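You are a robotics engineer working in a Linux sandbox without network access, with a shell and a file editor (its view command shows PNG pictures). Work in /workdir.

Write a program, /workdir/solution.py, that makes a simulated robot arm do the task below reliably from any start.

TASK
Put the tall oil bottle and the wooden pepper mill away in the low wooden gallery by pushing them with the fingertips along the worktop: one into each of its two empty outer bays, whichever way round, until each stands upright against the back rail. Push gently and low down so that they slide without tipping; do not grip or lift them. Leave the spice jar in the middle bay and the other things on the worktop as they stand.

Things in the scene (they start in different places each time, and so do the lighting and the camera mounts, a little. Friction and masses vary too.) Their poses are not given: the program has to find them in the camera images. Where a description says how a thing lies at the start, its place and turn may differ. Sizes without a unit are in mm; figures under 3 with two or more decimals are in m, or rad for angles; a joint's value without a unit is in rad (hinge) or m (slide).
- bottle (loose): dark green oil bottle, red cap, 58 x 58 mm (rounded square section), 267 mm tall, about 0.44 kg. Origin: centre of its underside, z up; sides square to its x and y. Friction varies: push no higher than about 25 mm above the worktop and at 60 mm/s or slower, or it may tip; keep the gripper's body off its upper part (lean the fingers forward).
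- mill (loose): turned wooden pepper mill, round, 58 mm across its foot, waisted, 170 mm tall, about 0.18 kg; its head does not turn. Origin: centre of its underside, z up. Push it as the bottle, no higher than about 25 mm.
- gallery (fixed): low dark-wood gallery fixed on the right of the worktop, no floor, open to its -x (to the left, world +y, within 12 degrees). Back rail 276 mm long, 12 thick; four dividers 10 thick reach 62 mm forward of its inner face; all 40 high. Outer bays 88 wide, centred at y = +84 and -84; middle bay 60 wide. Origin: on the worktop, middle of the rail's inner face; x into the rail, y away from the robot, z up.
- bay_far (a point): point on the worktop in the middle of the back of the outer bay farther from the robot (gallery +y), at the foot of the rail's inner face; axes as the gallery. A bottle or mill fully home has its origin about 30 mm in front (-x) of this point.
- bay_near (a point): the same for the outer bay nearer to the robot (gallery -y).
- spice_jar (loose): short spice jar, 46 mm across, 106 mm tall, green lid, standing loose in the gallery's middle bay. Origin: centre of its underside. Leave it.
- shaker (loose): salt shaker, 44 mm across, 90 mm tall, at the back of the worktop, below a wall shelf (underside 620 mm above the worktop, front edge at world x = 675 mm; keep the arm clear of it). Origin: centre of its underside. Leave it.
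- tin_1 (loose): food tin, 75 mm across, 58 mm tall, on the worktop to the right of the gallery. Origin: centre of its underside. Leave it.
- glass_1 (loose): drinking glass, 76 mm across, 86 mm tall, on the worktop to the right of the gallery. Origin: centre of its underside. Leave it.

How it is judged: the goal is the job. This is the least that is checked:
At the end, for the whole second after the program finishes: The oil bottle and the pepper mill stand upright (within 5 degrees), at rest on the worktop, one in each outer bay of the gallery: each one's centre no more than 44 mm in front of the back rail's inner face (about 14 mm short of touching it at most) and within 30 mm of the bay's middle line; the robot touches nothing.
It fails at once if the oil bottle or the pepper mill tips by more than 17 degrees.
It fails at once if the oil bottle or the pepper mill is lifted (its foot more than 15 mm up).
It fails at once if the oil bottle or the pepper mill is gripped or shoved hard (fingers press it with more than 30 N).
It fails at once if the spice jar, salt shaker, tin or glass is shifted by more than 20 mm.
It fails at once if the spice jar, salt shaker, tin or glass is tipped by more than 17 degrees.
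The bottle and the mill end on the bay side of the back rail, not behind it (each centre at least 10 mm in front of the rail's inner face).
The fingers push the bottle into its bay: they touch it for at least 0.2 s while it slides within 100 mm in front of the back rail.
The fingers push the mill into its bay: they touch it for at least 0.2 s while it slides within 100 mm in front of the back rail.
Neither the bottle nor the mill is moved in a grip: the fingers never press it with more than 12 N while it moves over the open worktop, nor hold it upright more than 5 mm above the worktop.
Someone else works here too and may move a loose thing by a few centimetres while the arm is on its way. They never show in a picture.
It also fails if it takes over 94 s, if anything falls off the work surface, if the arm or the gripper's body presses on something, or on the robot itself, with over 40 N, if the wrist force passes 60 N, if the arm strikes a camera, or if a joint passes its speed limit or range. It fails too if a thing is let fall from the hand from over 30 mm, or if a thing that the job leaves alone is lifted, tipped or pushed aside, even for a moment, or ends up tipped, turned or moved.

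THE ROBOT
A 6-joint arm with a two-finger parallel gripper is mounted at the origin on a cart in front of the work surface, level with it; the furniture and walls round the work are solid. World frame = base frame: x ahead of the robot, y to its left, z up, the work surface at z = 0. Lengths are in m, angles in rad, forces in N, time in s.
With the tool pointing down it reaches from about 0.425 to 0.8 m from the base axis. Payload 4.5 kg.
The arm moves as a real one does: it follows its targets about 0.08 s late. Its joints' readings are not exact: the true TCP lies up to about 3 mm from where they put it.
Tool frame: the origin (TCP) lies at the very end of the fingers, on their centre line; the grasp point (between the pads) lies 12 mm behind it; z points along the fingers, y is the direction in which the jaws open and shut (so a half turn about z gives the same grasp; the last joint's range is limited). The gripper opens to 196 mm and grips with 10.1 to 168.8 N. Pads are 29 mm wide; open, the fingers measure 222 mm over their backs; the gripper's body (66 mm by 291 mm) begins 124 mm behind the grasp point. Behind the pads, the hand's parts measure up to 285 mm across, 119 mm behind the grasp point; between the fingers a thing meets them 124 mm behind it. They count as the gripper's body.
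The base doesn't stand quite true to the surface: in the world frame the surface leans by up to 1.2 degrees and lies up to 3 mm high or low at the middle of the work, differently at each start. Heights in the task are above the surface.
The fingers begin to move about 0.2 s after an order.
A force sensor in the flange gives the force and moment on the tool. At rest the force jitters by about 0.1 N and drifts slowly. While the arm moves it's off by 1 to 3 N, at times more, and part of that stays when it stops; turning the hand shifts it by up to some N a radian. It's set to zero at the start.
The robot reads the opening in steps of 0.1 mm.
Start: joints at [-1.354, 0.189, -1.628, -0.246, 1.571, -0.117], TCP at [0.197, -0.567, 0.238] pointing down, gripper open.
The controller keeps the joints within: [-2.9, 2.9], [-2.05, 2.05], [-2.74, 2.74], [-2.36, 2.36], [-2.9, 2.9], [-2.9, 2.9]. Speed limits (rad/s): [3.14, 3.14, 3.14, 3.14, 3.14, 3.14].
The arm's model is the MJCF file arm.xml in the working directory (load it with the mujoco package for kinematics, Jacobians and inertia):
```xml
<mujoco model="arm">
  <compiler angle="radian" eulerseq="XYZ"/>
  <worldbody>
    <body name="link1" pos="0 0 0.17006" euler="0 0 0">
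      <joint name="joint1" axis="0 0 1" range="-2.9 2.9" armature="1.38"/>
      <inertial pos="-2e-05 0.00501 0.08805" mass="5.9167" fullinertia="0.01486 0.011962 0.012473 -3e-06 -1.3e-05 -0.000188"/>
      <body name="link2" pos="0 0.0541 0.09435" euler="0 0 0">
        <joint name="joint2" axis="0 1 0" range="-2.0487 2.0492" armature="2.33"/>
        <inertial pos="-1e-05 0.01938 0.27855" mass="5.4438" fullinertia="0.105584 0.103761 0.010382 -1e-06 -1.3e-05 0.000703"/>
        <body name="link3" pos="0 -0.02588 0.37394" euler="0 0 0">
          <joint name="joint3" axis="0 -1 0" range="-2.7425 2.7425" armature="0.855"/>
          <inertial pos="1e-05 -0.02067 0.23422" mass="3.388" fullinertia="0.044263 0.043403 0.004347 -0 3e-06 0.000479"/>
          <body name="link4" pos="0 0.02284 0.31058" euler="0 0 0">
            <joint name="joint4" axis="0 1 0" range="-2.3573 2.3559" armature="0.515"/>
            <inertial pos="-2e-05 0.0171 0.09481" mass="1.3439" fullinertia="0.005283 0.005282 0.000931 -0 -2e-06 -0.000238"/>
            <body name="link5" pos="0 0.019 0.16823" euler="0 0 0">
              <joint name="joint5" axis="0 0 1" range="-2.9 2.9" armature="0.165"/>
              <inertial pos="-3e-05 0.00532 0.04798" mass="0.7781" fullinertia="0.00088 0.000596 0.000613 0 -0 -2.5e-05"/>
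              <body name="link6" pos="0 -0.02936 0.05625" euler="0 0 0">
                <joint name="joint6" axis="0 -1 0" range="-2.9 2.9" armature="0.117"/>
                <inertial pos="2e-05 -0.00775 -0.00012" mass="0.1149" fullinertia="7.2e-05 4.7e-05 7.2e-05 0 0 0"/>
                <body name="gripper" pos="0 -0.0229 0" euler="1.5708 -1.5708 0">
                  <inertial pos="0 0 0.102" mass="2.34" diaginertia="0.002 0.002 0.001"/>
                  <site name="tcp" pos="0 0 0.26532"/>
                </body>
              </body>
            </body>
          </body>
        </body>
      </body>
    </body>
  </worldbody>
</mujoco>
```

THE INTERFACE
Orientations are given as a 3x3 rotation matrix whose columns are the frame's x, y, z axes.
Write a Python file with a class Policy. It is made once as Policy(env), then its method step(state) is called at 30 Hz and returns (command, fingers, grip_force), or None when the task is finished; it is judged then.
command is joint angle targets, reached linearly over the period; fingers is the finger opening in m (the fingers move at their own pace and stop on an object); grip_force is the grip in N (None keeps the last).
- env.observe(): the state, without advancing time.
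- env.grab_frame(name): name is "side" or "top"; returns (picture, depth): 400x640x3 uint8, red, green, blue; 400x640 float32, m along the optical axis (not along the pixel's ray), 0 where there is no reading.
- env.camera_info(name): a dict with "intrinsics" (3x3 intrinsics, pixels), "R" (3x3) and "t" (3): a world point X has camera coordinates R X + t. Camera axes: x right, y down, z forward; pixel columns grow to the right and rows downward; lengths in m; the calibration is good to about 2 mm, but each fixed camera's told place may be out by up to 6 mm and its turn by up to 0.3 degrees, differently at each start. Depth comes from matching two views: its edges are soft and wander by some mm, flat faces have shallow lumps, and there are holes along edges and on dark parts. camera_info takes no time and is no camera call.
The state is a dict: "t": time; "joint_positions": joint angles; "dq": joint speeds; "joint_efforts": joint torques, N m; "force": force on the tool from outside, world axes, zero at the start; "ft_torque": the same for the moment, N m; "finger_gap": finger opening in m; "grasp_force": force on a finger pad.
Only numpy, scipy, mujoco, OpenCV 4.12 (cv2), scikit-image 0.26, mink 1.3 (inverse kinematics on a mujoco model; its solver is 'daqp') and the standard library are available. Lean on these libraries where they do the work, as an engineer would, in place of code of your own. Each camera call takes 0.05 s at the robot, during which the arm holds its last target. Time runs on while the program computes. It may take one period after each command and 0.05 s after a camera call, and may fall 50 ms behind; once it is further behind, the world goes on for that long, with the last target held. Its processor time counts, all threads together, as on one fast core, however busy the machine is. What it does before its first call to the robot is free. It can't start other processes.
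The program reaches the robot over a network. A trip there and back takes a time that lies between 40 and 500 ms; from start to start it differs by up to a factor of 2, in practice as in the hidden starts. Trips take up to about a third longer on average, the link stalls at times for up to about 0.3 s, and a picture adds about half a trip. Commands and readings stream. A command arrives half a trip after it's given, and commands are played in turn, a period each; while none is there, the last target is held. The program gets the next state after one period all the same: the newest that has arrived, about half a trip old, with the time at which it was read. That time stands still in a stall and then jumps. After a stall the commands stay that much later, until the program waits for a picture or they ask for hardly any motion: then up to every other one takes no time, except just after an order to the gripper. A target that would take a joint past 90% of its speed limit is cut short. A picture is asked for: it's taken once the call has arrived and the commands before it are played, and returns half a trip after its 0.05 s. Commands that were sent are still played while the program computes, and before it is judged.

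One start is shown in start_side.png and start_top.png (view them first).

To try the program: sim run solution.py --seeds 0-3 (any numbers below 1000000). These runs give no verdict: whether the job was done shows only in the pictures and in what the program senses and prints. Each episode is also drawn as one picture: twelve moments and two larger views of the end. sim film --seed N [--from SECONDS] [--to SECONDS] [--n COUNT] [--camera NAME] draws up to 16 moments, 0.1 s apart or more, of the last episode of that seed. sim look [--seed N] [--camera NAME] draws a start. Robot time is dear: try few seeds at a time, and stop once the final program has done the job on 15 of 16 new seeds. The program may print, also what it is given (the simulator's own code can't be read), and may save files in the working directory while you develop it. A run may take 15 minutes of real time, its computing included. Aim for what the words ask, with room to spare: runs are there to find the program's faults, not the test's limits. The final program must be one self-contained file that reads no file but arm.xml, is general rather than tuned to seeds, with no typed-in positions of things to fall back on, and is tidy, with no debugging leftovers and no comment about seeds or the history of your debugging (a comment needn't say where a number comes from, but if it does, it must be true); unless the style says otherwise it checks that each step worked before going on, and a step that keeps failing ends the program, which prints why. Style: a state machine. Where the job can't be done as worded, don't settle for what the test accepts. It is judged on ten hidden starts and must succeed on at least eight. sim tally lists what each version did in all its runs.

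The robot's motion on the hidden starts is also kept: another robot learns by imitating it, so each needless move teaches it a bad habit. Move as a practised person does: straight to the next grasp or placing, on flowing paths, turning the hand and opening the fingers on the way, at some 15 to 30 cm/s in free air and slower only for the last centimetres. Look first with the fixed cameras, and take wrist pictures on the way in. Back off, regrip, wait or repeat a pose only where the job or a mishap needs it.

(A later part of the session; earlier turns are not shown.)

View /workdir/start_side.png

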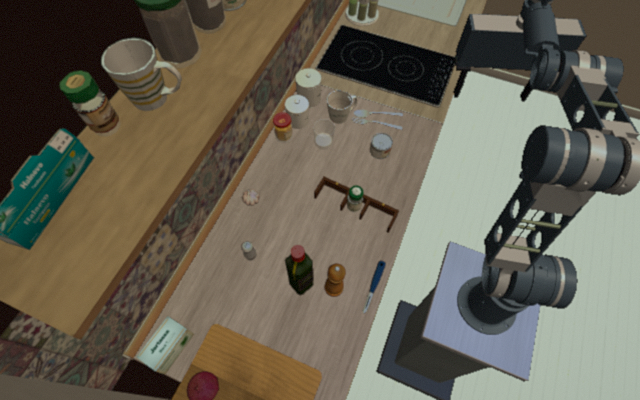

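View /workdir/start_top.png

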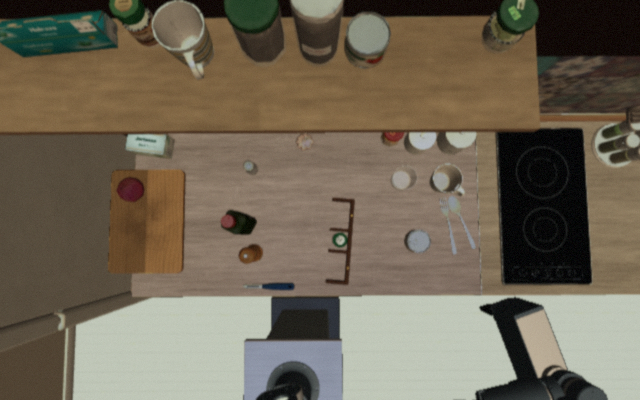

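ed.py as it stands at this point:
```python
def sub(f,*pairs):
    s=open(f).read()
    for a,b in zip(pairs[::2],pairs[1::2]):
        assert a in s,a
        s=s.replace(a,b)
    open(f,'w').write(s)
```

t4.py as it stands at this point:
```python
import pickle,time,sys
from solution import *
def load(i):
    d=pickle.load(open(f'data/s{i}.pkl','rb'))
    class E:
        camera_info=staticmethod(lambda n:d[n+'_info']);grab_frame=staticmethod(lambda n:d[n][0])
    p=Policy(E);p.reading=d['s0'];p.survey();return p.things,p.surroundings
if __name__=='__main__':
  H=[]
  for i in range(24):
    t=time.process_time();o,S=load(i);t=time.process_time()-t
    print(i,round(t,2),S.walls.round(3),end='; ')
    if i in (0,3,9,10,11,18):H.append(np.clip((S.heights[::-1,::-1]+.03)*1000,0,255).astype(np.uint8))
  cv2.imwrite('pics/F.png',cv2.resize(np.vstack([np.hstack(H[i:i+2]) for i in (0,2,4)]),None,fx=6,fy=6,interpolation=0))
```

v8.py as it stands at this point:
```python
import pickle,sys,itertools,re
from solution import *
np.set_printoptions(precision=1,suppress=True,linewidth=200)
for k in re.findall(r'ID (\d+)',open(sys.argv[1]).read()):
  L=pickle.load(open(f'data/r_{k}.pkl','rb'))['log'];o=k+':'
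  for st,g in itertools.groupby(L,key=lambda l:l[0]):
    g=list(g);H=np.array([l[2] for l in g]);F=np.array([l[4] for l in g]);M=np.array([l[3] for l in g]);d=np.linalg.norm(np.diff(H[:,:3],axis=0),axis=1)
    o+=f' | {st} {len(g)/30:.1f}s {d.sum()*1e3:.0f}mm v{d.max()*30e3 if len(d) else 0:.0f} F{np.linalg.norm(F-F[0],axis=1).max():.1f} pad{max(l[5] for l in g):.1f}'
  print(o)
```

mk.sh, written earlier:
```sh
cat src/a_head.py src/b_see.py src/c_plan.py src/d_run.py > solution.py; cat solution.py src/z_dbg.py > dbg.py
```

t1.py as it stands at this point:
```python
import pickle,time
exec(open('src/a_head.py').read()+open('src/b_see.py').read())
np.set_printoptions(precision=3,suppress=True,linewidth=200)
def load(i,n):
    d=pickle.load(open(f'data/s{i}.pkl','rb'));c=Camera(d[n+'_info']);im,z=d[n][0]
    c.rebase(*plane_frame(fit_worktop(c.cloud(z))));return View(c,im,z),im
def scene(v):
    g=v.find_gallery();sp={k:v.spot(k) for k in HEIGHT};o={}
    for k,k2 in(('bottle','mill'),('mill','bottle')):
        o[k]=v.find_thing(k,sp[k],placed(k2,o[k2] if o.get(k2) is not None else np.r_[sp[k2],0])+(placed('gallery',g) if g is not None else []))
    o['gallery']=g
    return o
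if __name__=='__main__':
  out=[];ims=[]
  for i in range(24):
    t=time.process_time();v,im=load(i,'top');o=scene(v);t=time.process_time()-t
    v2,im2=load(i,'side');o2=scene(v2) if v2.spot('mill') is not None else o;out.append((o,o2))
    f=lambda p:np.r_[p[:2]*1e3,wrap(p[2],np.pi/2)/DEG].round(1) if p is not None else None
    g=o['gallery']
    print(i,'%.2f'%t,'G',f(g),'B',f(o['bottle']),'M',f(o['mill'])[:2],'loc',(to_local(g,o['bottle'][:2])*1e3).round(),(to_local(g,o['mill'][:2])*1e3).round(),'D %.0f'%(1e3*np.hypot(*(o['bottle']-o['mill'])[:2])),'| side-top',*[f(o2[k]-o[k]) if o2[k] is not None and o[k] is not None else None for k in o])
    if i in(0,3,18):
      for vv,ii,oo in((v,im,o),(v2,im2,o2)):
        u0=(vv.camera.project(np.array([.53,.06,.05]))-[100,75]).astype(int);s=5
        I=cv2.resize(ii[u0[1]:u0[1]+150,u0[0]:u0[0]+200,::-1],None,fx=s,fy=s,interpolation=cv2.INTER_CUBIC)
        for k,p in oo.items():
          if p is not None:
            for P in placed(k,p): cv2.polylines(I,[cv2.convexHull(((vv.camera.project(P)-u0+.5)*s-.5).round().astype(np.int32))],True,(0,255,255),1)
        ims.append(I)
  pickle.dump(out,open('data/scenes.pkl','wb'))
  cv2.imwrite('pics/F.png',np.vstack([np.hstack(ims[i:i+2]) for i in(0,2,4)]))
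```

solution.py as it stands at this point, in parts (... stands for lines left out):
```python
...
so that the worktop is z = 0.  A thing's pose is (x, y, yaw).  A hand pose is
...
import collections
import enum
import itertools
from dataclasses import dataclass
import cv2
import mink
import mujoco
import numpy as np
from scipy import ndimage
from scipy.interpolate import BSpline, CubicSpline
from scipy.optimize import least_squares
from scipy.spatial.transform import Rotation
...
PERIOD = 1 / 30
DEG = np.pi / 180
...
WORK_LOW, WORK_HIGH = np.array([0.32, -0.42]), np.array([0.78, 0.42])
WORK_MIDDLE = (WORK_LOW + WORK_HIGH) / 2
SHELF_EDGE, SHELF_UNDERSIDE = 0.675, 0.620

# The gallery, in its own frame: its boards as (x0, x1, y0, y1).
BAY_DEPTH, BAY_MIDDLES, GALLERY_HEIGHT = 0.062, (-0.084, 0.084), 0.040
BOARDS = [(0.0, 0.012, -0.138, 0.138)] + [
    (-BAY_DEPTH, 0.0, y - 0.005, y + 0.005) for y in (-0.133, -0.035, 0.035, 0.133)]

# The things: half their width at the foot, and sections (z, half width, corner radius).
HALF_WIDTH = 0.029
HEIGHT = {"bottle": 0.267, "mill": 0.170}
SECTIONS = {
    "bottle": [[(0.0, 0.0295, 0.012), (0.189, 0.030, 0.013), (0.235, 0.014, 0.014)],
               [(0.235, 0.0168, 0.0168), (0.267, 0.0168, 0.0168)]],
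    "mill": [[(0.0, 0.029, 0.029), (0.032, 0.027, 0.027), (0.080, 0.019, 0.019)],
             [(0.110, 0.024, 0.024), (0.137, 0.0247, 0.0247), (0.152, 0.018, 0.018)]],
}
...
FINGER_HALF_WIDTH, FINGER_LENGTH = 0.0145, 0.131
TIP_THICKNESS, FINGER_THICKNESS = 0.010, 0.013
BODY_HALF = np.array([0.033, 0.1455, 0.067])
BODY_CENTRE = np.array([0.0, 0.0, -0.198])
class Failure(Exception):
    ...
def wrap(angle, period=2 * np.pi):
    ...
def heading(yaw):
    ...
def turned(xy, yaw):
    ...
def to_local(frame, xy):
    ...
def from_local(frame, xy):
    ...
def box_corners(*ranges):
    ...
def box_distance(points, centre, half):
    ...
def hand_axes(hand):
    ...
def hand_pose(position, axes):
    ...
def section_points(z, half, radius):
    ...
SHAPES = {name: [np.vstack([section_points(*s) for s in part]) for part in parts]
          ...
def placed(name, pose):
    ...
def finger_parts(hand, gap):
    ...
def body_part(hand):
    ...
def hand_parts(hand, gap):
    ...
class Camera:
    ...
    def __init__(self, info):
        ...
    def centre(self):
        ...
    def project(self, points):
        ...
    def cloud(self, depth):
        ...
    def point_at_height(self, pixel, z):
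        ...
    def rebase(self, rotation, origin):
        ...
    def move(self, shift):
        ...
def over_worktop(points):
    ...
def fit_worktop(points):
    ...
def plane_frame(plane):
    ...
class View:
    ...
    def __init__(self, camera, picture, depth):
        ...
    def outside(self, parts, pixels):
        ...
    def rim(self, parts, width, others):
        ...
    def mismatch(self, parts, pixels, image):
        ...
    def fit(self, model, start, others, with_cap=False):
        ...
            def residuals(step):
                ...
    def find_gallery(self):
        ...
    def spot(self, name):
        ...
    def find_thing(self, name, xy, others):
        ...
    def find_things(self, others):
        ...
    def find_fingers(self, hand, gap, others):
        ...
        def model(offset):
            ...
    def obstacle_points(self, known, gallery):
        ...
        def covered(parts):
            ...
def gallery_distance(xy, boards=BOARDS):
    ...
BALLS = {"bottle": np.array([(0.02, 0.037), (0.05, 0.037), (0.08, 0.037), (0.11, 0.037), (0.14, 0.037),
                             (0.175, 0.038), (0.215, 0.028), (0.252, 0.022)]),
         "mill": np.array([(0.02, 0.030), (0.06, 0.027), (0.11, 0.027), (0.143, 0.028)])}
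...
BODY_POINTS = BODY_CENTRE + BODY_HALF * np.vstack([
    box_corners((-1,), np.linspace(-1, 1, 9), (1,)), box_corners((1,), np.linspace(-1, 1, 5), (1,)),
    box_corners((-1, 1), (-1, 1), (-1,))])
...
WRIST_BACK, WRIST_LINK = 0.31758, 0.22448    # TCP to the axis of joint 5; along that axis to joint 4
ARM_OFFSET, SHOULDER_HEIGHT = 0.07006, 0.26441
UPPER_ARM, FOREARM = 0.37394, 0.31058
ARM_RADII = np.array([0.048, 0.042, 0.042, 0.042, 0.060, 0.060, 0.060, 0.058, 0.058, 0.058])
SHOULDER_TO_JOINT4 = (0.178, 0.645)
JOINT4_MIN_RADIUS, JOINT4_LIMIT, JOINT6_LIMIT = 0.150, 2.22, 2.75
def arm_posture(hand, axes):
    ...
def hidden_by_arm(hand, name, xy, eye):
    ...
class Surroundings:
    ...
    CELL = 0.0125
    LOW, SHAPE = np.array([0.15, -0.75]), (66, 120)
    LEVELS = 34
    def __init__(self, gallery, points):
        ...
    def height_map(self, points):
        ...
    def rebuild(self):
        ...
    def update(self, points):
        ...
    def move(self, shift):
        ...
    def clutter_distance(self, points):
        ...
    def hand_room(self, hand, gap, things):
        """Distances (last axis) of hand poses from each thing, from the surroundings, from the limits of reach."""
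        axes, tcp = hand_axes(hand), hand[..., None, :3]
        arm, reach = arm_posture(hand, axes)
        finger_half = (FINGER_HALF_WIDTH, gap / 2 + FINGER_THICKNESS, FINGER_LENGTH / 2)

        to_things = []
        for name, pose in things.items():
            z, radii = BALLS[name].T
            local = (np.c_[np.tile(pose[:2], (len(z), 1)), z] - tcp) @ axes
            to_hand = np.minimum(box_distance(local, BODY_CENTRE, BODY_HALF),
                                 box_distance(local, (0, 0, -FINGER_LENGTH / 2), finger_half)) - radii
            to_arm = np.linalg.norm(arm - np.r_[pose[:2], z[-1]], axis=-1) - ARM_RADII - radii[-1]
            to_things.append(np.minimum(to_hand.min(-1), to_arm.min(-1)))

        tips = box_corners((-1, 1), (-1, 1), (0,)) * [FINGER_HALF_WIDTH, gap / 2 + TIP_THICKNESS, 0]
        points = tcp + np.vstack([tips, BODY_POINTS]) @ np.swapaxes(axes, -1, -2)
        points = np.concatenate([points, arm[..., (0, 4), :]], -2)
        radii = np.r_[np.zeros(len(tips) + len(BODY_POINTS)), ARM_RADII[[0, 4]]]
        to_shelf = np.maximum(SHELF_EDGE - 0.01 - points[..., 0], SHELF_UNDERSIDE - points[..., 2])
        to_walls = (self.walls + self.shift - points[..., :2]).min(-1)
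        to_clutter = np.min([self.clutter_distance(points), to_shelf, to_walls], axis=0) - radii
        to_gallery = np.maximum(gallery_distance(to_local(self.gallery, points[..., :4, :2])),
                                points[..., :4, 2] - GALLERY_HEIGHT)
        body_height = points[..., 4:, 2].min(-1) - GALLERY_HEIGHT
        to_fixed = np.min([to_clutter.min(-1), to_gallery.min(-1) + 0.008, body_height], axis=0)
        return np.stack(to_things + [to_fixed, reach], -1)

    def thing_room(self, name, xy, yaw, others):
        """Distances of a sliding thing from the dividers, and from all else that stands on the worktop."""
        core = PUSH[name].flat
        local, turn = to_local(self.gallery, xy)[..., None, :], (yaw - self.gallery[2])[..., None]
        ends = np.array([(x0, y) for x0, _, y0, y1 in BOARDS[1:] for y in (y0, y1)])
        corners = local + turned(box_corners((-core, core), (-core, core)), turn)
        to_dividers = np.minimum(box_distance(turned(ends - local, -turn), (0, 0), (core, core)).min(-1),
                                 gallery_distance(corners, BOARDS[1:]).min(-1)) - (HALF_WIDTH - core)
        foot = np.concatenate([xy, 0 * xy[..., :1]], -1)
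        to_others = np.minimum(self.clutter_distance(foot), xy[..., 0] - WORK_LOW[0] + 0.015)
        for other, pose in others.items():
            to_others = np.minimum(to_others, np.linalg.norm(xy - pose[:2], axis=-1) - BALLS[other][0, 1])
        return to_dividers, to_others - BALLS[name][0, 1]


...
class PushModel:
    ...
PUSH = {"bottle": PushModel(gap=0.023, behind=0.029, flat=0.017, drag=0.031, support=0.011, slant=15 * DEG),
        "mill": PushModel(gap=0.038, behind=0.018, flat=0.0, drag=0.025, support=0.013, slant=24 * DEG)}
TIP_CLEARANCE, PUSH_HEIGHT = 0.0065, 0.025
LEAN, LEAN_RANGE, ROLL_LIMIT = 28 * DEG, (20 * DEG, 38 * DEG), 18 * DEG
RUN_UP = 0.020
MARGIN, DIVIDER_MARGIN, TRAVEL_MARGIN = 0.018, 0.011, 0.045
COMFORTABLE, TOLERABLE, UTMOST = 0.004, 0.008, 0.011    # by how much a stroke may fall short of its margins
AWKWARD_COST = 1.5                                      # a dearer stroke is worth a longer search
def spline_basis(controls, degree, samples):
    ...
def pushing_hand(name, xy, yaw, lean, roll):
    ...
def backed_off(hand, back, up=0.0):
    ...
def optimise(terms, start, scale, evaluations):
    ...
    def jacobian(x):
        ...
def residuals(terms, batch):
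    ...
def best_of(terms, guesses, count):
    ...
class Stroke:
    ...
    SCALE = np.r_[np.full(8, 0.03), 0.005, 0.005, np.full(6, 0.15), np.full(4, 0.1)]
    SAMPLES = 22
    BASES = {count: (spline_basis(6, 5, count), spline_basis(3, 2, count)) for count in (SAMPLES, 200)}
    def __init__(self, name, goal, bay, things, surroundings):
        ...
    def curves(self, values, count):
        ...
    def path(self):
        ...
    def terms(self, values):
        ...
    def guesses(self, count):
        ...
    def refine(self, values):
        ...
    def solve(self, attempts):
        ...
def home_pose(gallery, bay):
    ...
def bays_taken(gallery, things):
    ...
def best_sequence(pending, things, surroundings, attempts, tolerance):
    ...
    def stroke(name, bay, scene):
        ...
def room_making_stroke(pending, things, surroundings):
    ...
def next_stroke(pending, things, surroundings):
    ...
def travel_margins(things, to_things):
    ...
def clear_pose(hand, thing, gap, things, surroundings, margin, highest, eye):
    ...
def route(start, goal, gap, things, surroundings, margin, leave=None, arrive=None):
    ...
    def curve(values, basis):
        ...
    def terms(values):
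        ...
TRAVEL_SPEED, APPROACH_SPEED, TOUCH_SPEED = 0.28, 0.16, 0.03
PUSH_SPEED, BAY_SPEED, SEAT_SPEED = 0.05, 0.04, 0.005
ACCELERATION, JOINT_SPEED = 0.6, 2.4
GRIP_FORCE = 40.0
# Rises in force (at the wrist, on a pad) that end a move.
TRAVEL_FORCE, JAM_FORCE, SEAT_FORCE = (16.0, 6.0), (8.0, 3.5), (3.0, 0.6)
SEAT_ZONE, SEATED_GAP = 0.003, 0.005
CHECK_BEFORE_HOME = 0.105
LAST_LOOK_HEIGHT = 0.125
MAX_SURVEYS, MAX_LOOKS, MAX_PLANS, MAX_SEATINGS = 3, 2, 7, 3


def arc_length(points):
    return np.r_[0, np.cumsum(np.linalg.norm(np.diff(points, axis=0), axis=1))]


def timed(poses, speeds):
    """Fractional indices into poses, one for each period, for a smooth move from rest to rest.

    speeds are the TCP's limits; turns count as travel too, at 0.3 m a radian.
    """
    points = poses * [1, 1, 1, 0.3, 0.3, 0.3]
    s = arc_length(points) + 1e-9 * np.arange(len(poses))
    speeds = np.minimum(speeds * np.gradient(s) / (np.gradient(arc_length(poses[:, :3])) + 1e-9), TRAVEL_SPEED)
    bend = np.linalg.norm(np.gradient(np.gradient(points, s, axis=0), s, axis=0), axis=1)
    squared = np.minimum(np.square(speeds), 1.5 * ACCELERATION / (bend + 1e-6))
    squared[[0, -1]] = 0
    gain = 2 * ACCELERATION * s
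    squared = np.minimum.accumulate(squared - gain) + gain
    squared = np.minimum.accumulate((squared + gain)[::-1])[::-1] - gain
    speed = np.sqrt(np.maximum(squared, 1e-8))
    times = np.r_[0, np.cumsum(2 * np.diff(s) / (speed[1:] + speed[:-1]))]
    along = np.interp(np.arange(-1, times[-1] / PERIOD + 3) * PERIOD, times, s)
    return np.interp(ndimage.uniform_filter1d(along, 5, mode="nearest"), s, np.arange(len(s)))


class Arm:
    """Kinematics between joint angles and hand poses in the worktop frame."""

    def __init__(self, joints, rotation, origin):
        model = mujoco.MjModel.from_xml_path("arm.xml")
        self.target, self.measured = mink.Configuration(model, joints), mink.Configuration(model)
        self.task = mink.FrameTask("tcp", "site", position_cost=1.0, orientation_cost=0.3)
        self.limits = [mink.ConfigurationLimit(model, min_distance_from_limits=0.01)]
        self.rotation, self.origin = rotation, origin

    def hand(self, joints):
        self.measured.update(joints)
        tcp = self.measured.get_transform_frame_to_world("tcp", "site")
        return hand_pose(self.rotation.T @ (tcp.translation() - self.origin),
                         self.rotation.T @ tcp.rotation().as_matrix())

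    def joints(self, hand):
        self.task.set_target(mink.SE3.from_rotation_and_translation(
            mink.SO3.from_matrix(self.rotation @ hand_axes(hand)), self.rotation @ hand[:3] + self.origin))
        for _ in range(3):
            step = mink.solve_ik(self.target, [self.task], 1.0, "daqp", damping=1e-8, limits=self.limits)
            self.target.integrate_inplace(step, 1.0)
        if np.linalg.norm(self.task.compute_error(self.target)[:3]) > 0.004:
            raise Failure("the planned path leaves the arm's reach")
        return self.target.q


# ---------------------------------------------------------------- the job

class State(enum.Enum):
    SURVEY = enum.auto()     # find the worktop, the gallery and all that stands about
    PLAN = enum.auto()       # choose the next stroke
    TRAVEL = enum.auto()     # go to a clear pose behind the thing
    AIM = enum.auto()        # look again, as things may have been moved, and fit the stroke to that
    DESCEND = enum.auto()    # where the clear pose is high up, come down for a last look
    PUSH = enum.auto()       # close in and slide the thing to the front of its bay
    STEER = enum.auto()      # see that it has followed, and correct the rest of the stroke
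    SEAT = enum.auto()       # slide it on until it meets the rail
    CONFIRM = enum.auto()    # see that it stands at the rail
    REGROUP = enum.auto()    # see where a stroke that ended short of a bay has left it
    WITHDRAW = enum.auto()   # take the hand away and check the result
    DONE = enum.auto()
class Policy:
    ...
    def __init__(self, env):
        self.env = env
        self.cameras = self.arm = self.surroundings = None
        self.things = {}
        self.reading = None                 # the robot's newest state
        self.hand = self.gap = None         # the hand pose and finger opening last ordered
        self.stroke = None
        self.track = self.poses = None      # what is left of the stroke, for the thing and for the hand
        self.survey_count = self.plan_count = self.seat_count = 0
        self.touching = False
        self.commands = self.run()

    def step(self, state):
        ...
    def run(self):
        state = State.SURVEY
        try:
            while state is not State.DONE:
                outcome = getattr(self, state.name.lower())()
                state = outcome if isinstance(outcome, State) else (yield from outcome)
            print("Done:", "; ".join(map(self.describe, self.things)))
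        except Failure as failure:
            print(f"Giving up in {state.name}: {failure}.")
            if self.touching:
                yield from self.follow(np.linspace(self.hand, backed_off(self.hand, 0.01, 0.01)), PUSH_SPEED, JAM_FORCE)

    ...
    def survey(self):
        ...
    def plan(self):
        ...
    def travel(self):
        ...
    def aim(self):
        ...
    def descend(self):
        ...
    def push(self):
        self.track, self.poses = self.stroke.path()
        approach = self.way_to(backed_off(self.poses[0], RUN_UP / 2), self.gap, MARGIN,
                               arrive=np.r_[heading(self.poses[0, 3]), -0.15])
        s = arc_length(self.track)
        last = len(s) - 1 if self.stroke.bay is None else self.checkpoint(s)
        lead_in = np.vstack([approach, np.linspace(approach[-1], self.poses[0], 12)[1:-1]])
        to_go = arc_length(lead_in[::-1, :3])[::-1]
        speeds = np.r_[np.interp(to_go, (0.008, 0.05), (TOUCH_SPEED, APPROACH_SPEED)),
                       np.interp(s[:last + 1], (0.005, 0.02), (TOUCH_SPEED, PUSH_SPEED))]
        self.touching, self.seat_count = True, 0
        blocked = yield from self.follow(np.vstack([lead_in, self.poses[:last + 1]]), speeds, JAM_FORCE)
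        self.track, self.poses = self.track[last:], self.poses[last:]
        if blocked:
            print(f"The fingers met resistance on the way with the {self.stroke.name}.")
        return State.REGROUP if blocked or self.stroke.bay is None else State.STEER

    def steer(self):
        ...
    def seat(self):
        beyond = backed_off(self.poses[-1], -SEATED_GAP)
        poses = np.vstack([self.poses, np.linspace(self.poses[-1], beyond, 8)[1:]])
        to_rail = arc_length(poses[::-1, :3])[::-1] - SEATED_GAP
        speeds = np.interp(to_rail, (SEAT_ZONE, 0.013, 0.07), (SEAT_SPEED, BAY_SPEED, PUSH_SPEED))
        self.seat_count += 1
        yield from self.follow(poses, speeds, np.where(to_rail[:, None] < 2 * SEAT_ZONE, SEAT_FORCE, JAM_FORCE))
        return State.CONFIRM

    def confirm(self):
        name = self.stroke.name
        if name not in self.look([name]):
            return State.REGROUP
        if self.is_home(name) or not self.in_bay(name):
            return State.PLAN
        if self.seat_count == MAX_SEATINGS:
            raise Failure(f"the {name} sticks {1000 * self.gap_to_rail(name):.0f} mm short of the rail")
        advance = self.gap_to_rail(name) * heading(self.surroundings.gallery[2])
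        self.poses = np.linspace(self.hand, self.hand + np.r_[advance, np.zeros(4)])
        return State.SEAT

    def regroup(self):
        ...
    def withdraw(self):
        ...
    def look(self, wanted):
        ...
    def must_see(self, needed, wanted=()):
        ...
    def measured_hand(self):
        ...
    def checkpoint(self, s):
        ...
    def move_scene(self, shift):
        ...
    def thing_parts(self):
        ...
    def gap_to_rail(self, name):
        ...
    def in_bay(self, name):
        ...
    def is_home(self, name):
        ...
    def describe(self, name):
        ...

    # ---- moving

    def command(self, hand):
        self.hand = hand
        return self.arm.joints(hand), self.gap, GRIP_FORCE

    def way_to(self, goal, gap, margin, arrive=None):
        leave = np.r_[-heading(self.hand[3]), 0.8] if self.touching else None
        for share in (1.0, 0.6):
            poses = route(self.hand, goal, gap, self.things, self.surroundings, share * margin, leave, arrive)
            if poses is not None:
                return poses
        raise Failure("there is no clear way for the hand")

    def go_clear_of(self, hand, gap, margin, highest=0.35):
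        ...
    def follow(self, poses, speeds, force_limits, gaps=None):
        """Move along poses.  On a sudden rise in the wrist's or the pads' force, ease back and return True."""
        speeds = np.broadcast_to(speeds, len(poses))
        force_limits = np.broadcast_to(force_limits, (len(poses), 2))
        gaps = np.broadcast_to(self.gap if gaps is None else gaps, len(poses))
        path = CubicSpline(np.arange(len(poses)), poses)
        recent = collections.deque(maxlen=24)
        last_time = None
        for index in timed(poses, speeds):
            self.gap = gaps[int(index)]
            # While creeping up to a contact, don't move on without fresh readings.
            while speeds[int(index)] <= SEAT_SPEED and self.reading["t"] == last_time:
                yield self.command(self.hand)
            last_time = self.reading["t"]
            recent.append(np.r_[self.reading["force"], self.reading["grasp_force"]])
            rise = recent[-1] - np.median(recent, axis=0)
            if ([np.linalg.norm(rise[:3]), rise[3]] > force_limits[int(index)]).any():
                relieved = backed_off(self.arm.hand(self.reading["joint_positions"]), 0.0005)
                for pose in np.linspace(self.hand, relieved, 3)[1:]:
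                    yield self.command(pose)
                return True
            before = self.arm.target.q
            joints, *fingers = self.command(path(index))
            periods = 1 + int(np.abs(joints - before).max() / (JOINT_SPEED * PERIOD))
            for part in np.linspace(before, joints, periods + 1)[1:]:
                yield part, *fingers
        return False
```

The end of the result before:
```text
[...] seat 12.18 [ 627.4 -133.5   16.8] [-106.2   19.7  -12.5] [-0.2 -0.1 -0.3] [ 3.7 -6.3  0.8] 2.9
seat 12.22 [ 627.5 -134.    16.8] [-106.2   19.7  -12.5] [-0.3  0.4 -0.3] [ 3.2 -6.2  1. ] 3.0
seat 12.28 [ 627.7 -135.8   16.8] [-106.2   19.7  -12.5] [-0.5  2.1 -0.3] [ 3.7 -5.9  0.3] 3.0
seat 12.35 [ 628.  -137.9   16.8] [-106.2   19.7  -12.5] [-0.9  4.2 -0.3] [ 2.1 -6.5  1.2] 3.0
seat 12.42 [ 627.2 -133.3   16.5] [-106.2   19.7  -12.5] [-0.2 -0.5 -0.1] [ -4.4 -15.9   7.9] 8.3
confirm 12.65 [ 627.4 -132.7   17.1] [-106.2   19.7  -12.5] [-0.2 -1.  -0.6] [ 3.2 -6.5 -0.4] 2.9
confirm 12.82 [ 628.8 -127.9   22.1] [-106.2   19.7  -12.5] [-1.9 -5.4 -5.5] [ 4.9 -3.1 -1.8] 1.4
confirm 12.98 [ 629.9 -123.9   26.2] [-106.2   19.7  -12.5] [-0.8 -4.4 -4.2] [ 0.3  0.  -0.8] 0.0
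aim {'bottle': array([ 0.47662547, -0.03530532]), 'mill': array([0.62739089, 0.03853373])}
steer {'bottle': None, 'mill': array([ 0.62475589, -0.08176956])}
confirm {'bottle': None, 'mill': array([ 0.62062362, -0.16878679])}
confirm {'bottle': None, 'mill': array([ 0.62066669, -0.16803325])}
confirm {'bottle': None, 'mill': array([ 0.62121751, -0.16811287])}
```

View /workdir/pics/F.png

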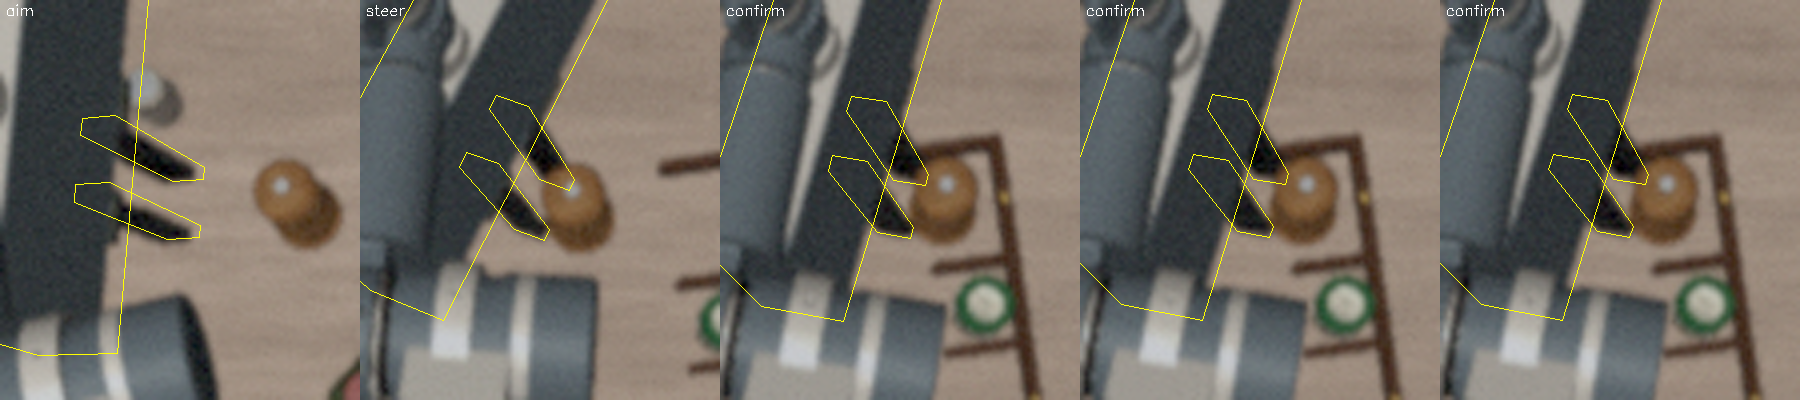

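```bash
cd /workdir; export OMP_NUM_THREADS=1 OPENBLAS_NUM_THREADS=1; python - <<'E'
from ed import sub
sub('src/a_head.py',"-0.035, 0.035, 0.133)]\n","-0.035, 0.035, 0.133)]\nDIVIDER_ENDS = np.array([(x0, y) for x0, _, y0, y1 in BOARDS[1:] for y in (y0, y1)])\n")
sub('src/c_plan.py',
'''        ends = np.array([(x0, y) for x0, _, y0, y1 in BOARDS[1:] for y in (y0, y1)])
''','',"turned(ends - local","turned(DIVIDER_ENDS - local",
'''        finger_half = (FINGER_HALF_WIDTH, gap / 2 + FINGER_THICKNESS, FINGER_LENGTH / 2)
''','''        fingers = (0, 0, -FINGER_LENGTH / 2), (FINGER_HALF_WIDTH, gap / 2 + FINGER_THICKNESS, FINGER_LENGTH / 2)
''',
'''            to_hand = np.minimum(box_distance(local, BODY_CENTRE, BODY_HALF),
                                 box_distance(local, (0, 0, -FINGER_LENGTH / 2), finger_half)) - radii
''','''            to_hand = np.minimum(box_distance(local, BODY_CENTRE, BODY_HALF), box_distance(local, *fingers)) - radii
''',
'''        to_gallery = np.maximum(gallery_distance(to_local(self.gallery, points[..., :4, :2])),
                                points[..., :4, 2] - GALLERY_HEIGHT)
        body_height = points[..., 4:, 2].min(-1) - GALLERY_HEIGHT
        to_fixed = np.min([to_clutter.min(-1), to_gallery.min(-1) + 0.008, body_height], axis=0)
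''','''        body_height = points[..., 4:, 2].min(-1) - GALLERY_HEIGHT

        # The fingers have to enter the bays, so their distance from the gallery counts double.
        tips_to_boards = np.maximum(gallery_distance(to_local(self.gallery, points[..., :4, :2])),
                                    points[..., :4, 2] - GALLERY_HEIGHT)
        ends = np.array([(*xy, z) for xy in from_local(self.gallery, DIVIDER_ENDS) for z in (0.015, GALLERY_HEIGHT)])
        to_gallery = np.minimum(tips_to_boards.min(-1), box_distance((ends - tcp) @ axes, *fingers).min(-1))
        to_fixed = np.min([to_clutter.min(-1), body_height, 2 * to_gallery], axis=0)
''')
sub('src/d_run.py',
'''        self.seat_count += 1
        yield from self.follow(poses, speeds, np.where(to_rail[:, None] < 2 * SEAT_ZONE, SEAT_FORCE, JAM_FORCE))
        return State.CONFIRM
''','''        yield from self.follow(poses, speeds, np.where(to_rail[:, None] < 2 * SEAT_ZONE, SEAT_FORCE, JAM_FORCE))
        return State.CONFIRM
''',
'''        if self.is_home(name) or not self.in_bay(name):
            return State.PLAN
        if self.seat_count == MAX_SEATINGS:
            raise Failure(f"the {name} sticks {1000 * self.gap_to_rail(name):.0f} mm short of the rail")
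        advance = self.gap_to_rail(name) * heading(self.surroundings.gallery[2])
        self.poses = np.linspace(self.hand, self.hand + np.r_[advance, np.zeros(4)])
        return State.SEAT
''','''        if self.is_home(name):
            return State.PLAN
        print(f"The {name} stands {1000 * self.gap_to_rail(name):.0f} mm short of the rail.")
        return State.CREEP if self.in_bay(name) and self.gap_to_rail(name) < 0.02 else State.PLAN

    def creep(self):
        advance = (self.gap_to_rail(self.stroke.name) + SEATED_GAP) * heading(self.surroundings.gallery[2])
        yield from self.follow(np.linspace(self.hand, self.hand + np.r_[advance, np.zeros(4)]), SEAT_SPEED, SEAT_FORCE)
        return State.REGROUP
''',
"self.touching, self.seat_count = True, 0","self.touching = True",
"self.survey_count = self.plan_count = self.seat_count = 0","self.survey_count = self.plan_count = 0",
"MAX_SURVEYS, MAX_LOOKS, MAX_PLANS, MAX_SEATINGS = 3, 2, 7, 3","MAX_SURVEYS, MAX_LOOKS, MAX_PLANS = 3, 2, 7",
"    REGROUP = enum.auto()    # see where a stroke that ended short of a bay has left it\n","    CREEP = enum.auto()      # if it stands just short, push on very gently\n    REGROUP = enum.auto()    # see where an unfinished stroke has left it\n")
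E
sh mk.sh; awk 'length>120{print FILENAME": "FNR}' solution.py
cat > t8.py <<'E'
from t4 import *
o,S=load(2);g=S.gallery
for name,other in(('mill','bottle'),('bottle','mill')):
  for x,y,sk in((-.036,.084,0),(-.044,.09,10),(-.06,.078,-15),(-.04,.084,25),(-.092,.07,5),(-.1,.06,0)):
    th={name:np.r_[from_local(g,(x,y)),g[2]+sk*DEG],other:home_pose(g,0)};t=time.process_time()
    k=next_stroke([name],th,S);print(name,x,y,sk,k and (k.bay,round(k.cost,1),round(k.shortfall*1e3,1),round(arc_length(k.path()[0])[-1],3)),round(time.process_time()-t,1))
E
python t8.py > l8 & python t5.py 0 24 > l0 & for s in 14 15; do python t5.py $s 72 > l$s & done; wait; cat l8 l0 l14 l15 | cut -c1-230
```

```bash
cd /workdir; sim run dbg.py --seeds 103 > log.txt; cat log.txt; python v8.py log.txt
```

```text
mill -0.036 0.084 0 (1, np.float64(0.2), np.float64(0.2), np.float64(0.007)) 0.2
mill -0.044 0.09 10 (1, np.float64(0.2), np.float64(0.2), np.float64(0.016)) 0.1
mill -0.06 0.078 -15 (1, np.float64(0.1), np.float64(0.0), np.float64(0.032)) 0.1
mill -0.04 0.084 25 (1, np.float64(0.1), np.float64(0.1), np.float64(0.011)) 0.1
mill -0.092 0.07 5 (1, np.float64(0.1), np.float64(0.0), np.float64(0.065)) 0.0
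mill -0.1 0.06 0 (1, np.float64(0.1), np.float64(0.1), np.float64(0.078)) 0.1
bottle -0.036 0.084 0 (1, np.float64(0.1), np.float64(0.4), np.float64(0.007)) 0.1
bottle -0.044 0.09 10 (1, np.float64(0.8), np.float64(1.9), np.float64(0.015)) 0.5
bottle -0.06 0.078 -15 (1, np.float64(0.8), np.float64(1.4), np.float64(0.031)) 0.2
bottle -0.04 0.084 25 (1, np.float64(4.3), np.float64(8.3), np.float64(0.012)) 2.5
bottle -0.092 0.07 5 (1, np.float64(0.3), np.float64(1.7), np.float64(0.066)) 0.1
bottle -0.1 0.06 0 None 2.6
0  bottle c0.4 L0.16 route 0.68 zmax 0.24 ready 0.08 turn 0 yaw 63; mill c0.8 L0.34 route 0.63 zmax 0.22 ready 0.05 turn 0 yaw -5; [0.7  0.11 0.14 0.05 0.21 0.13] dq 1.15 [1.35 0.84 2.64 2.19 1.62 2.28]
1  bottle c1.0 L0.31 route 1.04 zmax 0.33 ready 0.06 turn 0 yaw 27; mill c0.8 L0.33 route 0.57 zmax 0.15 ready 0.05 turn 0 yaw -7; [0.86 0.14 0.16 0.07 0.19 0.17] dq 1.63 [1.35 0.78 2.65 2.03 1.6  2.22]
2  bottle c0.2 L0.18 route 0.94 zmax 0.24 ready 0.05 turn 0 yaw -9; mill c0.3 L0.22 route 0.53 zmax 0.19 ready 0.05 turn 0 yaw 6; [0.64 0.18 0.18 0.05 0.21 0.17] dq 1.01 [1.35 0.74 2.43 1.23 1.57 2.1 ]
3  mill c0.3 L0.18 route 0.77 zmax 0.24 ready 0.05 turn 0 yaw -29; bottle c1.3 L0.42 route 0.70 zmax 0.19 ready 0.06 turn 27 yaw -32; [0.69 0.1  0.13 0.08 0.14 0.11] dq 1.61 [1.35 0.96 2.65 1.76 1.57 2.59]
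4  mill c0.6 L0.21 route 0.78 zmax 0.24 ready 0.20 turn 17 yaw -53; bottle c1.2 L0.38 route 0.56 zmax 0.21 ready 0.05 turn 0 yaw 33; [0.74 0.12 0.2  0.07 0.21 0.11] dq 1.02 [1.35 0.82 2.36 1.52 1.57 2.57]
5  bottle c0.3 L0.18 route 0.91 zmax 0.30 ready 0.09 turn -6 yaw 11; mill c0.8 L0.34 route 0.58 zmax 0.20 ready 0.05 turn 0 yaw -8; [0.71 0.14 0.11 0.05 0.2  0.17] dq 0.84 [1.35 0.58 2.64 1.57 1.57 2.41]
6  mill c0.2 L0.18 route 0.73 zmax 0.24 ready 0.11 turn 0 yaw -15; bottle c1.4 L0.44 route 0.56 zmax 0.10 ready 0.05 turn 0 yaw 32; [0.68 0.15 0.1  0.06 0.17 0.1 ] dq 1.11 [1.35 0.68 2.63 1.71 1.57 2.08]
7  bottle c4.3 L0.16 route 0.98 zmax 0.35 ready 0.06 turn 0 yaw 5; mill c0.5 L0.26 route 0.42 zmax 0.14 ready 0.05 turn 0 yaw 8; [0.8  0.14 0.15 0.06 0.17 0.17] dq 1.43 [1.35 0.83 2.59 2.22 1.62 1.85]
8  bottle c1.0 L0.32 route 0.95 zmax 0.34 ready 0.09 turn 44 yaw -49; mill c1.2 L0.41 route 0.65 zmax 0.22 ready 0.05 turn 0 yaw 21; [0.45 0.09 0.07 0.03 0.09 0.08] dq 1.31 [1.35 0.69 2.65 1.87 1.57 2.42]
9  bottle c2.8 L0.19 route 0.80 zmax 0.32 ready 0.19 turn 55 yaw -63; mill c0.7 L0.29 route 0.51 zmax 0.22 ready 0.06 turn 0 yaw 38; [0.41 0.09 0.08 0.04 0.08 0.06] dq 1.50 [1.35 0.79 2.65 2.05 1.57 2.5 ]
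10  mill c1.2 L0.35 route 0.99 zmax 0.26 ready 0.05 turn 0 yaw -18; bottle c0.9 L0.35 route 0.74 zmax 0.24 ready 0.05 turn 0 yaw 31; [0.61 0.11 0.09 0.09 0.13 0.1 ] dq 1.06 [1.35 0.68 2.59 1.45 1.57 2.2 ]
11  bottle c1.8 L0.42 route 1.08 zmax 0.29 ready 0.06 turn 14 yaw -45; mill c0.9 L0.34 route 0.49 zmax 0.13 ready 0.05 turn 0 yaw -1; [0.61 0.2  0.13 0.05 0.17 0.16] dq 1.36 [1.35 0.87 2.65 1.47 1.57 2.75]
12  bottle c0.7 L0.25 route 0.93 zmax 0.35 ready 0.09 turn 0 yaw -35; mill c1.1 L0.37 route 0.54 zmax 0.10 ready 0.05 turn 9 yaw -18; [0.72 0.17 0.1  0.04 0.13 0.11] dq 1.38 [1.35 0.84 2.65 1.64 1.61 2.46]
13  mill c0.6 L0.26 route 0.96 zmax 0.25 ready 0.06 turn 0 yaw -10; bottle c0.8 L0.34 route 0.64 zmax 0.19 ready 0.05 turn 0 yaw 10; [0.57 0.05 0.13 0.04 0.19 0.15] dq 0.88 [1.35 0.77 2.39 1.34 1.57 2.1 ]
14  mill c0.7 L0.26 route 1.00 zmax 0.25 ready 0.05 turn 9 yaw -14; bottle c0.7 L0.32 route 0.65 zmax 0.24 ready 0.05 turn 0 yaw 5; [0.61 0.08 0.09 0.08 0.13 0.14] dq 1.09 [1.35 0.86 2.65 1.61 1.57 2.24]
15  mill c0.6 L0.27 route 0.95 zmax 0.26 ready 0.06 turn 0 yaw -3; bottle c1.2 L0.39 route 0.79 zmax 0.21 ready 0.05 turn 0 yaw 56; [0.46 0.06 0.08 0.07 0.07 0.08] dq 1.02 [1.35 0.78 2.65 1.69 1.57 1.92]
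16  mill c0.2 L0.16 route 0.87 zmax 0.24 ready 0.06 turn 0 yaw -20; bottle c0.7 L0.32 route 0.65 zmax 0.23 ready 0.05 turn 0 yaw -2; [0.41 0.06 0.07 0.03 0.11 0.08] dq 1.06 [1.35 0.62 2.65 1.51 1.57 2.32]
17  bottle c0.4 L0.14 route 0.82 zmax 0.27 ready 0.09 turn 17 yaw -45; mill c1.2 L0.40 route 0.60 zmax 0.22 ready 0.05 turn 0 yaw 21; [0.38 0.11 0.07 0.04 0.1  0.07] dq 1.16 [1.35 0.67 2.65 1.72 1.57 2.32]
18  bottle c2.3 L0.37 route 1.01 zmax 0.35 ready 0.05 turn -28 yaw 61; mill c1.1 L0.39 route 0.62 zmax 0.22 ready 0.05 turn 0 yaw -20; [0.43 0.11 0.06 0.03 0.1  0.06] dq 1.34 [1.35 0.87 2.64 2.22 1.69 2.39]
19  bottle c0.5 L0.26 route 1.01 zmax 0.24 ready 0.05 turn 0 yaw 36; mill c0.5 L0.23 route 0.39 zmax 0.08 ready 0.05 turn 0 yaw -3; [0.5  0.11 0.08 0.07 0.06 0.08] dq 1.08 [1.35 0.89 2.37 1.2  1.57 2.34]
20  mill c0.4 L0.23 route 0.89 zmax 0.32 ready 0.06 turn 0 yaw -13; bottle c0.5 L0.24 route 0.45 zmax 0.09 ready 0.05 turn 0 yaw 4; [0.41 0.07 0.1  0.1  0.09 0.1 ] dq 1.59 [1.35 0.7  2.65 1.7  1.57 2.32]
21  bottle c1.7 L0.14 route 0.93 zmax 0.26 ready 0.06 turn 1 yaw -11; mill c0.3 L0.21 route 0.48 zmax 0.18 ready 0.05 turn 0 yaw -9; [0.48 0.14 0.09 0.04 0.18 0.15] dq 0.91 [1.35 0.79 2.34 1.19 1.57 2.22]
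22  bottle c0.5 L0.14 route 0.98 zmax 0.34 ready 0.06 turn 0 yaw -41; mill c0.1 L0.09 route 0.31 zmax 0.10 ready 0.05 turn 0 yaw -7; [0.55 0.09 0.09 0.05 0.19 0.16] dq 1.84 [1.35 0.74 2.65 1.96 1.59 2.65]
23  bottle c1.0 L0.31 route 0.84 zmax 0.31 ready 0.10 turn 0 yaw 57; mill c1.1 L0.37 route 0.59 zmax 0.22 ready 0.05 turn 16 yaw -29; [0.64 0.14 0.06 0.05 0.09 0.06] dq 1.53 [1.35 0.85 2.64 2.22 1.57 2.49]
bad 0 stage 0
21  STAGE mill c0.1 L0.10 route 0.94 zmax 0.25 ready 0.05 turn 0 yaw -32; bottle c2.1 L0.15 route 0.19 zmax 0.05 ready 0.05 turn 0 yaw -11; mill c0.1 L0.12 route 0.38 zmax 0.11 ready 0.05 turn 0 yaw 12; [6.68 0.06 0.09 0.4  0.11 0
31  STAGE mill c0.2 L0.10 route 0.94 zmax 0.29 ready 0.05 turn 0 yaw 33; bottle c1.0 L0.17 route 0.14 zmax 0.06 ready 0.06 turn 0 yaw -11; mill c0.2 L0.17 route 0.40 zmax 0.09 ready 0.07 turn 0 yaw -7; [5.67 0.17 0.07 0.52 0.09 0.
45  STAGE mill c0.2 L0.10 route 0.94 zmax 0.25 ready 0.06 turn 15 yaw -48; bottle c1.4 L0.14 route 0.20 zmax 0.15 ready 0.15 turn 0 yaw 76; mill c0.2 L0.17 route 0.46 zmax 0.13 ready 0.05 turn 0 yaw 24; [7.06 0.07 0.09 0.43 0.11 0
57  FAIL noplan{'bottle': (array([-0.171, -0.008]), -3), 'mill': (array([-0.286, -0.043]), -6)} [11.86] dq 0.00 [1.35 0.19 1.63 0.25 1.57 0.12]
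bad 1 stage 3
9  STAGE bottle c0.6 L0.09 route 0.92 zmax 0.33 ready 0.08 turn 25 yaw -57; mill c2.4 L0.31 route 0.52 zmax 0.22 ready 0.05 turn 0 yaw 43; bottle c0.2 L0.13 route 0.35 zmax 0.11 ready 0.06 turn 0 yaw 6; [5.18 0.1  0.11 0.43 0.14 0
45  STAGE mill c0.1 L0.10 route 0.94 zmax 0.25 ready 0.05 turn 0 yaw -32; bottle c4.3 L0.14 route 0.21 zmax 0.08 ready 0.06 turn 0 yaw -8; mill c0.1 L0.12 route 0.37 zmax 0.12 ready 0.05 turn 0 yaw 12; [7.83 0.1  0.14 0.47 0.13 0.
57  FAIL noplan{'bottle': (array([-0.169, -0.017]), -2), 'mill': (array([-0.286, -0.043]), -6)} [12.6] dq 0.00 [1.35 0.19 1.63 0.25 1.57 0.12]
bad 1 stage 2
```

```text
seed 103: ran (26.73 s, 2.69 s of it while the program computed)
  peaks (forces smoothed over 0.04 s; joint_speed as a share of its limit): {'wrist_N': 5.02, 'joint_speed': 0.31}; upsets: ['bottle was moved 18 mm at 5.0 s']
  printed:
    ID 1192764
    0.4 plan 1.62s mill bay 1 cost 5.1 short 6.0 len 234 yaw 17 lean 20 roll [-10.8 -10.3 -13.8] z 245
    6.1 look aim top ['bottle', 'mill'] bottle [-188.8  -39.5] 39.4deg MOVED [17.9 -2.8] mill [-241.2  123.7]
       fingers [-2.   5.3]
    6.0 aim 0.26s mill bay 1 cost 5.1 short 6.7 len 227 yaw 14 lean 19 roll [ -7.5  -5.3 -16.3] z 56
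    10.7 look steer top ['mill'] bottle [-188.8  -39.5] 39.4deg mill [-128.   114.5] offset [-1.1  2.3]
    14.3 look confirm top ['mill'] bottle [-188.8  -39.5] 39.4deg mill [-28.4  81.6]
    14.3 plan 0.07s bottle bay 0 cost 0.3 short 0.1 len 171 yaw -42 lean 30 roll [-0.9 -0.8 -0.3] z 18
    17.0 look aim top ['bottle', 'mill'] bottle [-188.8  -39.4] 39.3deg mill [-28.8  87.9] MOVED [-0.4  6.3]
       fingers [1.6 0. ]
    16.8 aim 0.15s bottle bay 0 cost 0.3 short 0.1 len 171 yaw -42 lean 30 roll [-0.9 -0.8 -0.2] z 54
    20.5 look steer top ['bottle', 'mill'] bottle [-134.3  -72.2] -17.4deg mill [-29.  88.] offset [-1.4  1. ] skew -0.2
    24.3 look confirm top ['bottle', 'mill'] bottle [-28.4 -84.5] -1.9deg mill [-29.  88.]
    25.4 look withdraw top ['bottle', 'mill'] bottle [-28.5 -84.5] -1.4deg mill [-29.  88.]
    Done: bottle in the near bay, 0 mm from the rail and 1 mm off the middle; mill in the far bay, 0 mm from the rail and 4 mm off the middle
seed 103 drawn, picture: /workdir/pics/film_50_103.png
1 run
1192764: | travel 4.1s 974mm v279 F2.9 pad0.0 | push 4.2s 211mm v147 F3.1 pad0.5 | seat 3.4s 111mm v51 F4.5 pad1.4 | travel 2.3s 346mm v250 F6.4 pad1.6 | push 2.9s 145mm v144 F3.7 pad0.5 | seat 3.6s 110mm v50 F4.9 pad1.7 | withdraw 0.8s 72mm v183 F7.4 pad2.3
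```

```bash
cd /workdir; export OMP_NUM_THREADS=1 OPENBLAS_NUM_THREADS=1; python - <<'E'
from ed import sub
sub('src/d_run.py',
'''        leave = np.r_[-heading(self.hand[3]), 0.8] if self.touching else None
        for share in (1.0, 0.6):
            poses = route(self.hand, goal, gap, self.things, self.surroundings, share * margin, leave, arrive)
            if poses is not None:
                return poses
''','''        """Poses from here to goal, first backing out of any contact."""
        lead_out = self.back_out() if self.touching else self.hand[None]
        leave = np.r_[-heading(self.course), 0.6] if self.touching else None
        for share in (1.0, 0.6):
            poses = route(lead_out[-1], goal, gap, self.things, self.surroundings, share * margin, leave, arrive)
            if poses is not None:
                return np.vstack([lead_out[:-1], poses])
''',
"    def way_to(",'''    def back_out(self):
        """Poses that take the fingertips off a thing, back along the line of the push and curving upwards."""
        back = np.linspace(0, BACK_OUT, 12)[:, None]
        return self.hand + np.c_[-back * heading(self.course), 0.3 * back ** 2 / BACK_OUT, np.zeros((12, 3))]

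    def way_to(''',
"yield from self.follow(np.linspace(self.hand, backed_off(self.hand, 0.01, 0.01)), PUSH_SPEED, JAM_FORCE)","yield from self.follow(self.back_out(), PUSH_SPEED, JAM_FORCE)",
"            before = self.arm.target.q\n","            dx, dy = path(index, 1)[:2]\n            self.course = np.arctan2(dy, dx)\n            before = self.arm.target.q\n",
"        self.stroke = None\n        self.track","        self.course = None                  # the direction in which the hand last moved\n        self.stroke = None\n        self.track",
"LAST_LOOK_HEIGHT = 0.125\n","LAST_LOOK_HEIGHT = 0.125\nBACK_OUT = 0.018\n",
"        beyond = backed_off(self.poses[-1], -SEATED_GAP)\n","        beyond = self.poses[-1] + SEATED_GAP * self.into_bay()\n",
'''        advance = (self.gap_to_rail(self.stroke.name) + SEATED_GAP) * heading(self.surroundings.gallery[2])
        yield from self.follow(np.linspace(self.hand, self.hand + np.r_[advance, np.zeros(4)]), SEAT_SPEED, SEAT_FORCE)
''','''        beyond = self.hand + (self.gap_to_rail(self.stroke.name) + SEATED_GAP) * self.into_bay()
        yield from self.follow(np.linspace(self.hand, beyond), SEAT_SPEED, SEAT_FORCE)
''',
"    def back_out(self):",'''    def into_bay(self):
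        """The change of hand pose that moves it one metre towards the rail."""
        return np.r_[heading(self.surroundings.gallery[2]), np.zeros(4)]

    def back_out(self):''')
E
sh mk.sh; awk 'length>120{print FILENAME": "FNR}' solution.py; sim run dbg.py --seeds 103,4 > log.txt; cat log.txt; python v8.py log.txt
```

```text
seed 103: ran (26.09 s, 2.01 s of it while the program computed)
  peaks (forces smoothed over 0.04 s; joint_speed as a share of its limit): {'wrist_N': 5.61, 'joint_speed': 0.31}; upsets: ['bottle was moved 18 mm at 4.8 s']
  printed:
    ID 1192764
    0.6 plan 1.45s mill bay 1 cost 4.4 short 6.0 len 222 yaw 14 lean 20 roll [ -9.1 -10.5 -13.5] z 246
    5.9 look aim top ['bottle', 'mill'] bottle [-188.9  -39.5] 39.4deg MOVED [17.8 -2.8] mill [-241.2  123.7]
       fingers [-1.9  5.7]
    5.8 aim 0.13s mill bay 1 cost 5.5 short 6.2 len 220 yaw 15 lean 19 roll [ -7.   -7.  -16.1] z 55
    10.1 look steer top ['mill'] bottle [-188.9  -39.5] 39.4deg mill [-128.5  113.3] offset [-0.6  2.5]
    13.7 look confirm top ['mill'] bottle [-188.9  -39.5] 39.4deg mill [-28.3  81.4]
    13.7 plan 0.07s bottle bay 0 cost 0.3 short 0.1 len 171 yaw -42 lean 30 roll [-0.9 -0.8 -0.3] z 18
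    16.5 look aim top ['bottle', 'mill'] bottle [-188.9  -39.5] 39.4deg mill [-28.9  81.5]
       fingers [ 1.8 -0.1]
    16.3 aim 0.17s bottle bay 0 cost 0.3 short 0.1 len 171 yaw -42 lean 30 roll [-0.9 -0.8 -0.2] z 54
    19.9 look steer top ['bottle', 'mill'] bottle [-134.4  -72.3] -17.5deg mill [-28.9  81.4] offset [-1.3  0.9] skew -0.3
    23.6 look confirm top ['bottle', 'mill'] bottle [-28.2 -84.7] -1.7deg mill [-29.   81.4]
    24.7 look withdraw top ['bottle', 'mill'] bottle [-28.6 -84.6] -1.5deg mill [-29.   81.4]
    Done: bottle in the near bay, 0 mm from the rail and 1 mm off the middle; mill in the far bay, 0 mm from the rail and 3 mm off the middle
seed 4: ran (31.11 s, 1.47 s of it while the program computed)
  peaks (forces smoothed over 0.04 s; joint_speed as a share of its limit): {'wrist_N': 5.71, 'joint_speed': 0.32}
  printed:
    ID 1005111
    0.4 plan 0.60s mill bay 0 cost 0.6 short 0.1 len 208 yaw -53 lean 21 roll [ -1.  -11.    1.7] z 231
    4.9 look aim side ['mill', 'bottle'] bottle [-322.1 -139.4] 40.9deg mill [-214.6    1.2]
       fingers [-1.5  0.5]
    4.4 aim 0.13s mill bay 0 cost 0.6 short 0.1 len 208 yaw -53 lean 21 roll [ -1.  -11.    1.7] z 202
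    6.4 look aim side ['mill', 'bottle'] bottle [-322.2 -139.4] 41.0deg mill [-214.8    1. ]
       fingers [-0.4  0.6]
    6.2 aim 0.20s mill bay 0 cost 0.5 short 0.2 len 208 yaw -56 lean 21 roll [ -0.6 -10.7   2. ] z 52
    11.0 look steer top ['bottle', 'mill'] bottle [-322.7 -139.5] 42.6deg mill [-101.7  -66.4] offset [ 0.8 -0.7]
    14.7 look confirm top ['bottle', 'mill'] bottle [-322.7 -139.5] 42.7deg mill [-27.7 -84.7]
    14.7 plan 0.09s bottle bay 1 cost 1.2 short 0.6 len 379 yaw 33 lean 28 roll [ 0.   0.5 -0.6] z 12
    17.9 look aim top ['bottle', 'mill'] bottle [-322.7 -139.5] 42.6deg mill [-27.9 -84.6]
       fingers [1.  0.5]
    17.7 aim 0.18s bottle bay 1 cost 1.2 short 0.6 len 379 yaw 33 lean 28 roll [-0.1  0.4 -0.6] z 53
    25.1 look steer top ['bottle', 'mill'] bottle [-126.6   49.3] 31.1deg mill [-27.8 -84.6] offset [-1.  -1.5] skew -0.1
    28.7 look confirm top ['bottle', 'mill'] bottle [-28.7  85.1] -0.4deg mill [-28.  -84.6]
    29.7 look withdraw top ['bottle', 'mill'] bottle [-28.9  85.1] -3.0deg mill [-27.9 -84.6]
    Done: bottle in the far bay, 0 mm from the rail and 1 mm off the middle; mill in the near bay, 0 mm from the rail and 1 mm off the middle
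seed 4 drawn, picture: /workdir/pics/film_52_4.png
seed 103 drawn, picture: /workdir/pics/film_52_103.png
2 run
1192764: | travel 4.1s 977mm v280 F3.0 pad0.0 | push 4.0s 200mm v149 F2.7 pad0.4 | seat 3.5s 112mm v51 F4.8 pad1.5 | travel 2.4s 304mm v225 F6.7 pad1.7 | push 2.9s 145mm v145 F3.2 pad0.5 | seat 3.6s 110mm v50 F4.6 pad1.9 | withdraw 0.9s 73mm v185 F7.9 pad2.5
1005111: | travel 3.6s 780mm v269 F5.2 pad0.0 | descend 1.2s 151mm v272 F3.6 pad0.0 | push 4.3s 198mm v94 F3.1 pad0.3 | seat 3.5s 82mm v50 F2.7 pad1.7 | travel 2.9s 577mm v267 F9.3 pad1.9 | push 7.0s 350mm v143 F4.4 pad1.0 | seat 3.5s 111mm v50 F4.3 pad1.8 | withdraw 0.8s 62mm v148 F7.2 pad2.1
```

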